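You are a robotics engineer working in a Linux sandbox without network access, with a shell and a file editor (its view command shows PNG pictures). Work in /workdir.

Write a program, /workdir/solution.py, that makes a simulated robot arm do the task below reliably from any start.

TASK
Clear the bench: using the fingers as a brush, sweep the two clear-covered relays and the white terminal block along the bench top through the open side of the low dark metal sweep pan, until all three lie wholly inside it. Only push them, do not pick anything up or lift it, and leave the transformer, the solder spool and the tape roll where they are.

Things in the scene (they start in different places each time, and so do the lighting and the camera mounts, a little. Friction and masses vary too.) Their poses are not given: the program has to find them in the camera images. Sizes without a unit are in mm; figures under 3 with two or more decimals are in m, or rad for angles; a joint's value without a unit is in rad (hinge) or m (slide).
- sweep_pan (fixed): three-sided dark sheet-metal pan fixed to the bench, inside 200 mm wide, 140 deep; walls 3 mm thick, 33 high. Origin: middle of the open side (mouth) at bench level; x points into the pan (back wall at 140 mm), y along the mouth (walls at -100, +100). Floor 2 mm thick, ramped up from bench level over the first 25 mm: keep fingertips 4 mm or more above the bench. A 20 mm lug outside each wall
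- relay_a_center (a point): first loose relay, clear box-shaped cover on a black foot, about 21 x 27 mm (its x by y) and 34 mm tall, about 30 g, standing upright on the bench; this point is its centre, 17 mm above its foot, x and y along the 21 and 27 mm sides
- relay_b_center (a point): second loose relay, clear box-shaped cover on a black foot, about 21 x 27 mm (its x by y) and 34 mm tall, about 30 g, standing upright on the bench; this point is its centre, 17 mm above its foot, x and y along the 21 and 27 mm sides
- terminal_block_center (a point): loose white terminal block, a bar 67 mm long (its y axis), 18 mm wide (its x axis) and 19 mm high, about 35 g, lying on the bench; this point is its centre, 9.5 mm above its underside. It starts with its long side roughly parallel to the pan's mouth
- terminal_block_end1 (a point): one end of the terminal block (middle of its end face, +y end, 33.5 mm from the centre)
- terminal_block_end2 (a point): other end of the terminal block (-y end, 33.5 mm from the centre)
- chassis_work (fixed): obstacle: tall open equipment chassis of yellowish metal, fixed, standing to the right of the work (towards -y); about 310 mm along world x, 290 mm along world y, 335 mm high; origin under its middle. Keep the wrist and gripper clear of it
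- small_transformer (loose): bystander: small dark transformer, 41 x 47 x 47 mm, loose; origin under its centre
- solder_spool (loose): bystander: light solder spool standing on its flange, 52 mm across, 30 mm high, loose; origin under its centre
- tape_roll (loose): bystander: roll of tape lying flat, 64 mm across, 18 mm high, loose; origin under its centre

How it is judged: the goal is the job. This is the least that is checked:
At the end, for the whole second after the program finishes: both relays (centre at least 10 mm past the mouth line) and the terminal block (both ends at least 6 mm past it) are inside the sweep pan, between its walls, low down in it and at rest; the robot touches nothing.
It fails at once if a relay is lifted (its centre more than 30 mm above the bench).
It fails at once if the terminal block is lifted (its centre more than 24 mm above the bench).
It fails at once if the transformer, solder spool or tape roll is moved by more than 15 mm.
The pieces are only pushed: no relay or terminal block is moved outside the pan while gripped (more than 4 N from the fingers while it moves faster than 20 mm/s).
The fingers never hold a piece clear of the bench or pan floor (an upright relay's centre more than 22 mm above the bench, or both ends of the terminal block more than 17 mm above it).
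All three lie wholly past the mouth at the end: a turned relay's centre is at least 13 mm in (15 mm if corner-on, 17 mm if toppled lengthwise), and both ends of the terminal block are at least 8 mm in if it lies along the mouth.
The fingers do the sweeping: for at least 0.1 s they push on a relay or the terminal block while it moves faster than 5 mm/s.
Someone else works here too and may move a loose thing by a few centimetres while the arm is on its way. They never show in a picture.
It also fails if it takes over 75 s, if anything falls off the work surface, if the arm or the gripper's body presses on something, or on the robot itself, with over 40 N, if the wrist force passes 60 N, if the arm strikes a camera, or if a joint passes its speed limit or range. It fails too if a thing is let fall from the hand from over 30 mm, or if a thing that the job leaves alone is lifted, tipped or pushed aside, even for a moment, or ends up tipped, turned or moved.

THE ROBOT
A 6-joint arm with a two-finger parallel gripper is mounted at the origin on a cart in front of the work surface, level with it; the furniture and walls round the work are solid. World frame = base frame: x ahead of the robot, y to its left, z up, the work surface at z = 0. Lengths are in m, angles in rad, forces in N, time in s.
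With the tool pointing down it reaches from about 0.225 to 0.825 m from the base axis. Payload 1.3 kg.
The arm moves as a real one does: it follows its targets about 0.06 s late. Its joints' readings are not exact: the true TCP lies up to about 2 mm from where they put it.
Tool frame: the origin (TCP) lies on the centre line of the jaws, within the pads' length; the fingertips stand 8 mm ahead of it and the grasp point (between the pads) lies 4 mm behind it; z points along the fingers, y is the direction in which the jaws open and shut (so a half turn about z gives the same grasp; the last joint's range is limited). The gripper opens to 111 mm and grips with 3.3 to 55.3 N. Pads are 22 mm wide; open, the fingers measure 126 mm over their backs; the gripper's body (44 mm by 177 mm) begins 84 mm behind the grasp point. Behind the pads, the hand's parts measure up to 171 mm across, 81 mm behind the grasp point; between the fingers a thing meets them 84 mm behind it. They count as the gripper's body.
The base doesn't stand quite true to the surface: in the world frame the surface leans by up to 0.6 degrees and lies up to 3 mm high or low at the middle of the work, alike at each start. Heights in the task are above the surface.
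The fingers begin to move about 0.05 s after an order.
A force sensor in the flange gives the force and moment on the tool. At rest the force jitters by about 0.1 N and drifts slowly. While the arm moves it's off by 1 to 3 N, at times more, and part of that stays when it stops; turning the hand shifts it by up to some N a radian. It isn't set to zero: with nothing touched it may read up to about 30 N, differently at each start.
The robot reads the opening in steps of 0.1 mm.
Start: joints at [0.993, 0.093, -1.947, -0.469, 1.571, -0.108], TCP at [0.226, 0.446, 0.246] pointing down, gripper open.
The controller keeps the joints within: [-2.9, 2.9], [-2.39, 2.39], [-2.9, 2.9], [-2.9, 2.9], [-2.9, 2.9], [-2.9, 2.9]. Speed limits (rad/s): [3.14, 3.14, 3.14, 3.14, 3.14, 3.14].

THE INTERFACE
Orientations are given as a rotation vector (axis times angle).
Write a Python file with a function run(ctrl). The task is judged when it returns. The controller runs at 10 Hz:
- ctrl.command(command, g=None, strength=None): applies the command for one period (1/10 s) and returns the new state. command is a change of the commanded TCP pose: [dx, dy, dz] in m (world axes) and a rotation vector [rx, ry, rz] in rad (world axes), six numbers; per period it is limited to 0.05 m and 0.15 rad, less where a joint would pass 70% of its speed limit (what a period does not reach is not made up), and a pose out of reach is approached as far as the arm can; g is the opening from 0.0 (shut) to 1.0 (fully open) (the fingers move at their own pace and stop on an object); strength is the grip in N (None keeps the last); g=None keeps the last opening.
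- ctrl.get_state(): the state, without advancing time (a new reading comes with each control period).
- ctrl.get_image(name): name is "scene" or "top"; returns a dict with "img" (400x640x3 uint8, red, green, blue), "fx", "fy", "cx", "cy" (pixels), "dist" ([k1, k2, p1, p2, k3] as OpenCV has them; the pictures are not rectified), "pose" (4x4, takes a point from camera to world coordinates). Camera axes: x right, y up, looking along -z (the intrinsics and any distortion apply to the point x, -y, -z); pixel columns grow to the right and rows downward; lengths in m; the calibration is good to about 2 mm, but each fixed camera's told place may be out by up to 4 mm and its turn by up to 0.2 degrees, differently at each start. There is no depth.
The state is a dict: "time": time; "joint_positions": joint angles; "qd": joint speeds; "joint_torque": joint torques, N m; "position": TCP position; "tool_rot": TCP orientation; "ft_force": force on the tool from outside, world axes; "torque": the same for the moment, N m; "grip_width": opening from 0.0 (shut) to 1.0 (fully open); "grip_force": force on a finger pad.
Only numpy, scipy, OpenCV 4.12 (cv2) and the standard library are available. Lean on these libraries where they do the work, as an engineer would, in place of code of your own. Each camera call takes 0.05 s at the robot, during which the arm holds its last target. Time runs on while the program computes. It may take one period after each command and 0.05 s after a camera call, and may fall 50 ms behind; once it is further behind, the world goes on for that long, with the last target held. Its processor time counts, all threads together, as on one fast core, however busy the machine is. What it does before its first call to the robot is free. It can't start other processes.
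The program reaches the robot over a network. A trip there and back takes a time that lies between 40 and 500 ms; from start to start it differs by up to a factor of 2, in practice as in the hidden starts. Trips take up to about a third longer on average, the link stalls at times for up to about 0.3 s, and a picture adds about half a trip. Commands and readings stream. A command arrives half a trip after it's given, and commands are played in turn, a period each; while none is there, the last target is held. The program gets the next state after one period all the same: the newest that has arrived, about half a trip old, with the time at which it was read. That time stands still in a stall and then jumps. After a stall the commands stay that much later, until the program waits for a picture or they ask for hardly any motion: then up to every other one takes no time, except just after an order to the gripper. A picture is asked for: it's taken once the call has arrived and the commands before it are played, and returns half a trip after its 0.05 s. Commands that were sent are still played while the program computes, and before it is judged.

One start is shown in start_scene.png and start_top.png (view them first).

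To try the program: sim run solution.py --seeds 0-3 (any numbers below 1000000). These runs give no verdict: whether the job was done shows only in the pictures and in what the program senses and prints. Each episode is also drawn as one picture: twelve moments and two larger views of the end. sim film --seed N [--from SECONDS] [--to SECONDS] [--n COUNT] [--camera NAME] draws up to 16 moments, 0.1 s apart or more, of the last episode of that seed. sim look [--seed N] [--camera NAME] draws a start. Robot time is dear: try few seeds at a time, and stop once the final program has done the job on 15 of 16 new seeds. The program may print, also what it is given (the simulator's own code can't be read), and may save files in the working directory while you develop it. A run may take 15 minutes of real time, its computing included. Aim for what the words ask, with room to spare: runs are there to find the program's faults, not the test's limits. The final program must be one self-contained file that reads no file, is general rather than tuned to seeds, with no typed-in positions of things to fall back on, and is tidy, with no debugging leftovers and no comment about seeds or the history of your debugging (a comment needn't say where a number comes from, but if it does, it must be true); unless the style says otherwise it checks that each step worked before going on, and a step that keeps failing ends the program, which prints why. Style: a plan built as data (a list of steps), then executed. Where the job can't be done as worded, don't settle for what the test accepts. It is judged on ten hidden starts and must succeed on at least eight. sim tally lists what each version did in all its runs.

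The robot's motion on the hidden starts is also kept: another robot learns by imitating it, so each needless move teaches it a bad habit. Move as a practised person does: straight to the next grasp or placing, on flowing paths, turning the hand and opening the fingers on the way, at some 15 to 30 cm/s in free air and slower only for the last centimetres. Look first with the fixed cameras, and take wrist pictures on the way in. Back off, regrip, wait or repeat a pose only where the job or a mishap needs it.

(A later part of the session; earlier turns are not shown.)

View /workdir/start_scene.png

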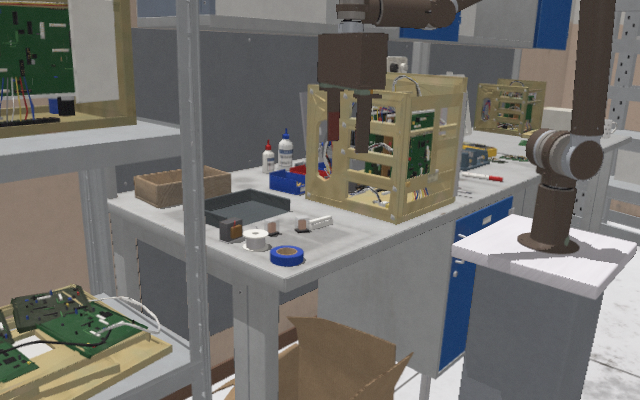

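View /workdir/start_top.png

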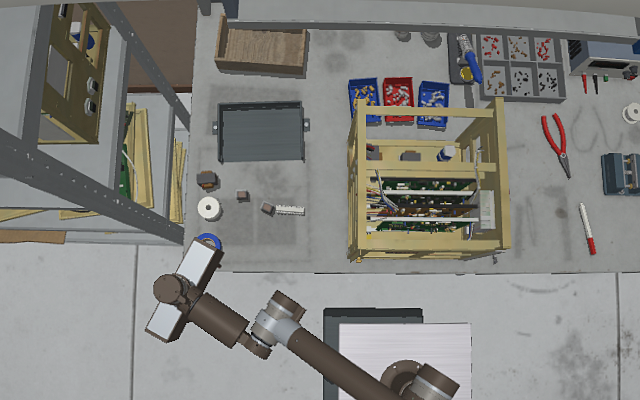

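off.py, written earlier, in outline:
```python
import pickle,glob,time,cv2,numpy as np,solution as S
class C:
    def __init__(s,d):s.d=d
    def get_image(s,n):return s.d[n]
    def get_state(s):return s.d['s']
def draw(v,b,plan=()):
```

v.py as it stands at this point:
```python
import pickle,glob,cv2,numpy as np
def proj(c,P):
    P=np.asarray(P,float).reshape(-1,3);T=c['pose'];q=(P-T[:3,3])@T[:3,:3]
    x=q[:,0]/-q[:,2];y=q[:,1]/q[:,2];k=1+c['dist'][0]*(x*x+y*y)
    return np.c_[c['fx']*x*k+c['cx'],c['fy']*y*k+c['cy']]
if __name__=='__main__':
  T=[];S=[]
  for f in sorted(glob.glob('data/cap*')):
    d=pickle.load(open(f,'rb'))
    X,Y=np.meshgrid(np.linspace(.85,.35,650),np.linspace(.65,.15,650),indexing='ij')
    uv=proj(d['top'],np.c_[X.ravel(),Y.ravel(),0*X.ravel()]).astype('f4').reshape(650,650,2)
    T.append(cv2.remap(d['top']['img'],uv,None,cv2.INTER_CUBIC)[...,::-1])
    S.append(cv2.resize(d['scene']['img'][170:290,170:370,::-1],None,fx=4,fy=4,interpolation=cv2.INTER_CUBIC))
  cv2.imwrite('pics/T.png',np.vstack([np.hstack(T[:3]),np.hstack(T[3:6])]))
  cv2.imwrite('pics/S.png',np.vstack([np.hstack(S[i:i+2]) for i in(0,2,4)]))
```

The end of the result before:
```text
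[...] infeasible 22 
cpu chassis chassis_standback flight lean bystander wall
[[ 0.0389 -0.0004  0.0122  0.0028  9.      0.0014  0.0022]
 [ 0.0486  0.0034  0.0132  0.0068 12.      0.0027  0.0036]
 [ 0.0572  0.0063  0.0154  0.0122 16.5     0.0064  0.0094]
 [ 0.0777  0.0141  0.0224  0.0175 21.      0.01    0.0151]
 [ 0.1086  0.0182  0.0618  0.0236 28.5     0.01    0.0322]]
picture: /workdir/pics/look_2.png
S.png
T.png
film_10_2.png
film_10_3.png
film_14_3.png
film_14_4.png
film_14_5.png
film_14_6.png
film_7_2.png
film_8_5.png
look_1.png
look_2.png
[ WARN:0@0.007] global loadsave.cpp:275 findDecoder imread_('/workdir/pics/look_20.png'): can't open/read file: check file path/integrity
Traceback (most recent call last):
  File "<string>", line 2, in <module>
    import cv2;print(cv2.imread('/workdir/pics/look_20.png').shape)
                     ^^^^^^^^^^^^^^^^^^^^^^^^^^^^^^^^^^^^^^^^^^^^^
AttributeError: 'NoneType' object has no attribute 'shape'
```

```bash
cd /workdir; mkdir -p looks; for i in $(seq 20 55); do f=$(sim look --seed $i --camera top | awk '{print $2}'); mv $f looks/$i.png; done
cat > lk.py <<'E'
import glob,pickle,cv2,numpy as np,solution as S
from off import C,draw
d0=pickle.load(open(sorted(glob.glob('data/cap*'))[4],'rb'));ref=d0['top']['img'];out=[]
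orb=cv2.SIFT_create();k0,e0=orb.detectAndCompute(ref,None)
c=d0['top'];K=np.array([[c['fx'],0,c['cx']],[0,c['fy'],c['cy']],[0,0,1]])
from scipy.optimize import least_squares
from scipy.spatial.transform import Rotation as R
from v import proj
def ray(c,uv):
    n=cv2.undistortPoints(uv.reshape(-1,1,2),K,c['dist'])[:,0];return np.c_[n[:,0],-n[:,1],-np.ones(len(n))]@c['pose'][:3,:3].T
for f in sorted(glob.glob('looks/*')):
    im=cv2.imread(f)[...,::-1].copy();k,e=orb.detectAndCompute(im,None)
    m=[a for a,b in cv2.BFMatcher().knnMatch(e0,e,k=2) if a.distance<.7*b.distance]
    u0=np.float32([k0[a.queryIdx].pt for a in m]);u=np.float32([k[a.trainIdx].pt for a in m])
    ok=(u0[:,0]>195)&(u0[:,1]<290)&~((u0[:,0]>350)&(u0[:,0]<520)&(u0[:,1]>90));u0,u=u0[ok],u[ok]
    r=ray(c,u0);P=c['pose'][:3,3]-r*(c['pose'][2,3]-.01)/r[:,2:]
    def cam(p):
        T=c['pose'].copy();T[:3,:3]=R.from_rotvec(p[:3]).as_matrix()@T[:3,:3];T[:3,3]+=p[3:];return dict(c,pose=T,img=im)
    p=least_squares(lambda p:np.r_[(proj(cam(p),P)-u).ravel(),p[3:]*30],np.zeros(6),loss='soft_l1').x
    d=dict(top=cam(p),s=d0['s']);plan=()
    try:
        b=S.Bench(C(d));plan=S.build_plan(b,d['s']['position']);sw=[s.stroke for s in plan if s.action=='sweep']
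        print(f,b.chassis.round(3),len(b.bystanders),[(s.piece.kind[0],(1e3*b.pan.local(s.piece.xy)).round().tolist(),round(np.degrees(s.lean)),round(1e3*S.clearance(s.swept_area(),b.pan.walls())),round(1e3*S.clearance(s.swept_area(),b.bystander_footprints()))) for s in sw])
    except S.Failure as e:print(f,e)
    out.append(cv2.resize(draw(S.View(C(d),b.camera_shift),b,plan),(320,346),interpolation=cv2.INTER_AREA))
cv2.imwrite('pics/T.png',np.vstack([np.hstack(out[i:i+6]) for i in range(0,36,6)]))
E
python3 lk.py
```

View /workdir/pics/T.png

```text
looks/20.png [0.314 0.146] 3 [('r', [-112.0, 54.0], 0, 19, 44), ('r', [-85.0, 0.0], 7, 60, 95), ('b', [-111.0, -71.0], 26, 14, 137)]
looks/21.png [0.31  0.118] 3 [('r', [-81.0, 39.0], 0, 42, 45), ('r', [-80.0, -10.0], 0, 53, 88), ('b', [-101.0, -64.0], 10, 18, 134)]
looks/22.png [0.302 0.144] 3 [('b', [-98.0, 68.0], 0, 18, 27), ('r', [-134.0, 13.0], 4, 58, 94), ('r', [-107.0, -39.0], 15, 26, 138)]
looks/23.png [0.294 0.14 ] 1 [('r', [-146.0, 43.0], 0, 18, 38), ('b', [-93.0, -13.0], 6, 58, 80), ('r', [-98.0, -64.0], 16, 17, 153)]
looks/24.png [0.308 0.14 ] 2 [('r', [-141.0, 66.0], 0, 23, 23), ('r', [-135.0, -11.0], 4, 70, 96), ('b', [-137.0, -71.0], 22, 19, 123)]
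looks/25.png [0.326 0.11 ] 3 [('r', [-104.0, 78.0], 0, 14, 30), ('r', [-123.0, 5.0], 0, 58, 93), ('b', [-130.0, -56.0], 9, 19, 133)]
looks/26.png [0.318 0.122] 3 [('r', [-64.0, 68.0], 0, 16, 46), ('b', [-98.0, 5.0], 2, 57, 90), ('r', [-86.0, -48.0], 14, 27, 152)]
looks/27.png [0.294 0.14 ] 3 [('r', [-86.0, 65.0], 0, 20, 22), ('b', [-127.0, 5.0], 0, 57, 58), ('r', [-79.0, -57.0], 15, 18, 143)]
looks/28.png [0.298 0.144] 3 [('r', [-97.0, 26.0], 0, 47, 39), ('r', [-114.0, -17.0], 3, 64, 81), ('b', [-143.0, -88.0], 24, 17, 108)]
looks/29.png [0.3   0.142] 3 [('r', [-55.0, 61.0], 0, 19, 31), ('b', [-125.0, -14.0], 6, 54, 88), ('r', [-115.0, -79.0], 22, 14, 167)]
looks/30.png [0.302 0.128] 2 [('b', [-63.0, 58.0], 0, 13, 24), ('r', [-107.0, 4.0], 0, 61, 93), ('r', [-81.0, -51.0], 9, 17, 147)]
looks/31.png [0.318 0.146] 3 [('r', [-105.0, 62.0], 0, 19, 53), ('r', [-86.0, 2.0], 7, 65, 114), ('b', [-109.0, -63.0], 26, 15, 155)]
looks/32.png [0.296 0.138] 2 [('r', [-125.0, 70.0], 0, 17, 29), ('b', [-99.0, 13.0], 3, 58, 78), ('r', [-132.0, -56.0], 22, 16, 154)]
looks/33.png [0.304 0.143] 3 [('r', [-131.0, 48.0], 0, 33, 28), ('r', [-124.0, -7.0], 4, 73, 83), ('b', [-93.0, -70.0], 26, 14, 128)]
looks/34.png [0.312 0.11 ] 3 [('b', [-63.0, 40.0], 0, 21, 22), ('r', [-85.0, 1.0], 0, 61, 69), ('r', [-93.0, -62.0], 9, 18, 137)]
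looks/35.png [0.32  0.114] 2 [('b', [-55.0, 64.0], 0, 15, 26), ('r', [-75.0, 19.0], 0, 61, 89), ('r', [-139.0, -53.0], 14, 28, 161)]
looks/36.png [0.326 0.114] 2 [('r', [-81.0, 69.0], 0, 16, 24), ('b', [-112.0, -8.0], 0, 59, 80), ('r', [-81.0, -60.0], 10, 20, 155)]
looks/37.png [0.302 0.144] 2 [('b', [-126.0, 56.0], 0, 18, 17), ('r', [-137.0, -5.0], 6, 56, 98), ('r', [-132.0, -58.0], 21, 14, 148)]
looks/38.png [0.322 0.12 ] 3 [('r', [-80.0, 73.0], 0, 16, 30), ('b', [-106.0, 12.0], 0, 57, 74), ('r', [-76.0, -61.0], 16, 19, 162)]
looks/39.png [0.294 0.142] 3 [('r', [-125.0, 49.0], 0, 32, 42), ('r', [-71.0, 0.0], 3, 65, 88), ('b', [-96.0, -56.0], 20, 15, 133)]
looks/40.png [0.326 0.124] 2 [('b', [-113.0, 52.0], 0, 16, 31), ('r', [-211.0, 143.0], 0, 54, 9), ('r', [-112.0, -56.0], 9, 17, 157)]
looks/41.png [0.324 0.122] 3 [('r', [-127.0, 60.0], 0, 21, 28), ('b', [-132.0, 4.0], 0, 56, 67), ('r', [-103.0, -65.0], 15, 16, 152)]
looks/42.png [0.332 0.122] 2 [('b', [-96.0, 74.0], 0, 16, 22), ('r', [-142.0, 6.0], 0, 65, 98), ('r', [-148.0, -40.0], 9, 41, 149)]
looks/43.png [0.3  0.14] 3 [('b', [-119.0, 75.0], 0, 17, 24), ('r', [-116.0, 17.0], 6, 63, 98), ('r', [-111.0, -49.0], 22, 24, 160)]
looks/44.png [0.302 0.144] 3 [('r', [-48.0, 78.0], 0, 14, 19), ('r', [-77.0, 15.0], 3, 70, 93), ('b', [-123.0, -36.0], 18, 17, 127)]
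looks/45.png [0.302 0.14 ] 3 [('r', [-85.0, 65.0], 0, 20, 39), ('b', [-111.0, 14.0], 3, 58, 75), ('r', [-114.0, -45.0], 18, 19, 144)]
looks/46.png [0.296 0.138] 2 [('b', [-89.0, 61.0], 0, 19, 28), ('r', [-115.0, 20.0], 4, 52, 83), ('r', [-90.0, -57.0], 22, 17, 164)]
looks/47.png [0.298 0.146] 3 [('r', [-113.0, 49.0], 0, 23, 40), ('b', [-109.0, -25.0], 9, 53, 90), ('r', [-74.0, -79.0], 24, 13, 169)]
looks/48.png [0.304 0.142] 3 [('b', [-97.0, 58.0], 0, 18, 29), ('r', [-82.0, -9.0], 6, 59, 111), ('r', [-95.0, -52.0], 18, 22, 154)]
looks/49.png [0.318 0.11 ] 2 [('b', [-106.0, 63.0], 0, 24, 13), ('r', [-100.0, -11.0], 0, 77, 88), ('r', [-93.0, -74.0], 15, 17, 152)]
looks/50.png [0.294 0.14 ] 3 [('r', [-121.0, 58.0], 0, 23, 42), ('r', [-125.0, 1.0], 4, 38, 93), ('b', [-145.0, -45.0], 21, 24, 122)]
looks/51.png [0.296 0.14 ] 3 [('r', [-148.0, 64.0], 0, 17, 21), ('r', [-126.0, -1.0], 6, 55, 93), ('b', [-96.0, -65.0], 26, 16, 138)]
looks/52.png [0.296 0.144] 2 [('b', [-130.0, -8.0], 0, 60, 79), ('r', [-142.0, 30.0], 0, 21, 52), ('r', [-101.0, -66.0], 15, 21, 154)]
looks/53.png [0.3  0.14] 3 [('r', [-51.0, 0.0], 6, 81, 81), ('b', [-71.0, 60.0], 0, 21, 11), ('r', [-125.0, -52.0], 20, 29, 133)]
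looks/54.png [0.324 0.11 ] 3 [('b', [-60.0, 8.0], 0, 38, 59), ('r', [-119.0, 53.0], 0, 20, 32), ('r', [-130.0, -59.0], 9, 21, 149)]
looks/55.png [0.314 0.118] 2 [('r', [-227.0, 61.0], 0, 19, 39), ('b', [-199.0, -50.0], 10, 22, 132), ('r', [-229.0, 6.0], 0, 61, 94)]
```

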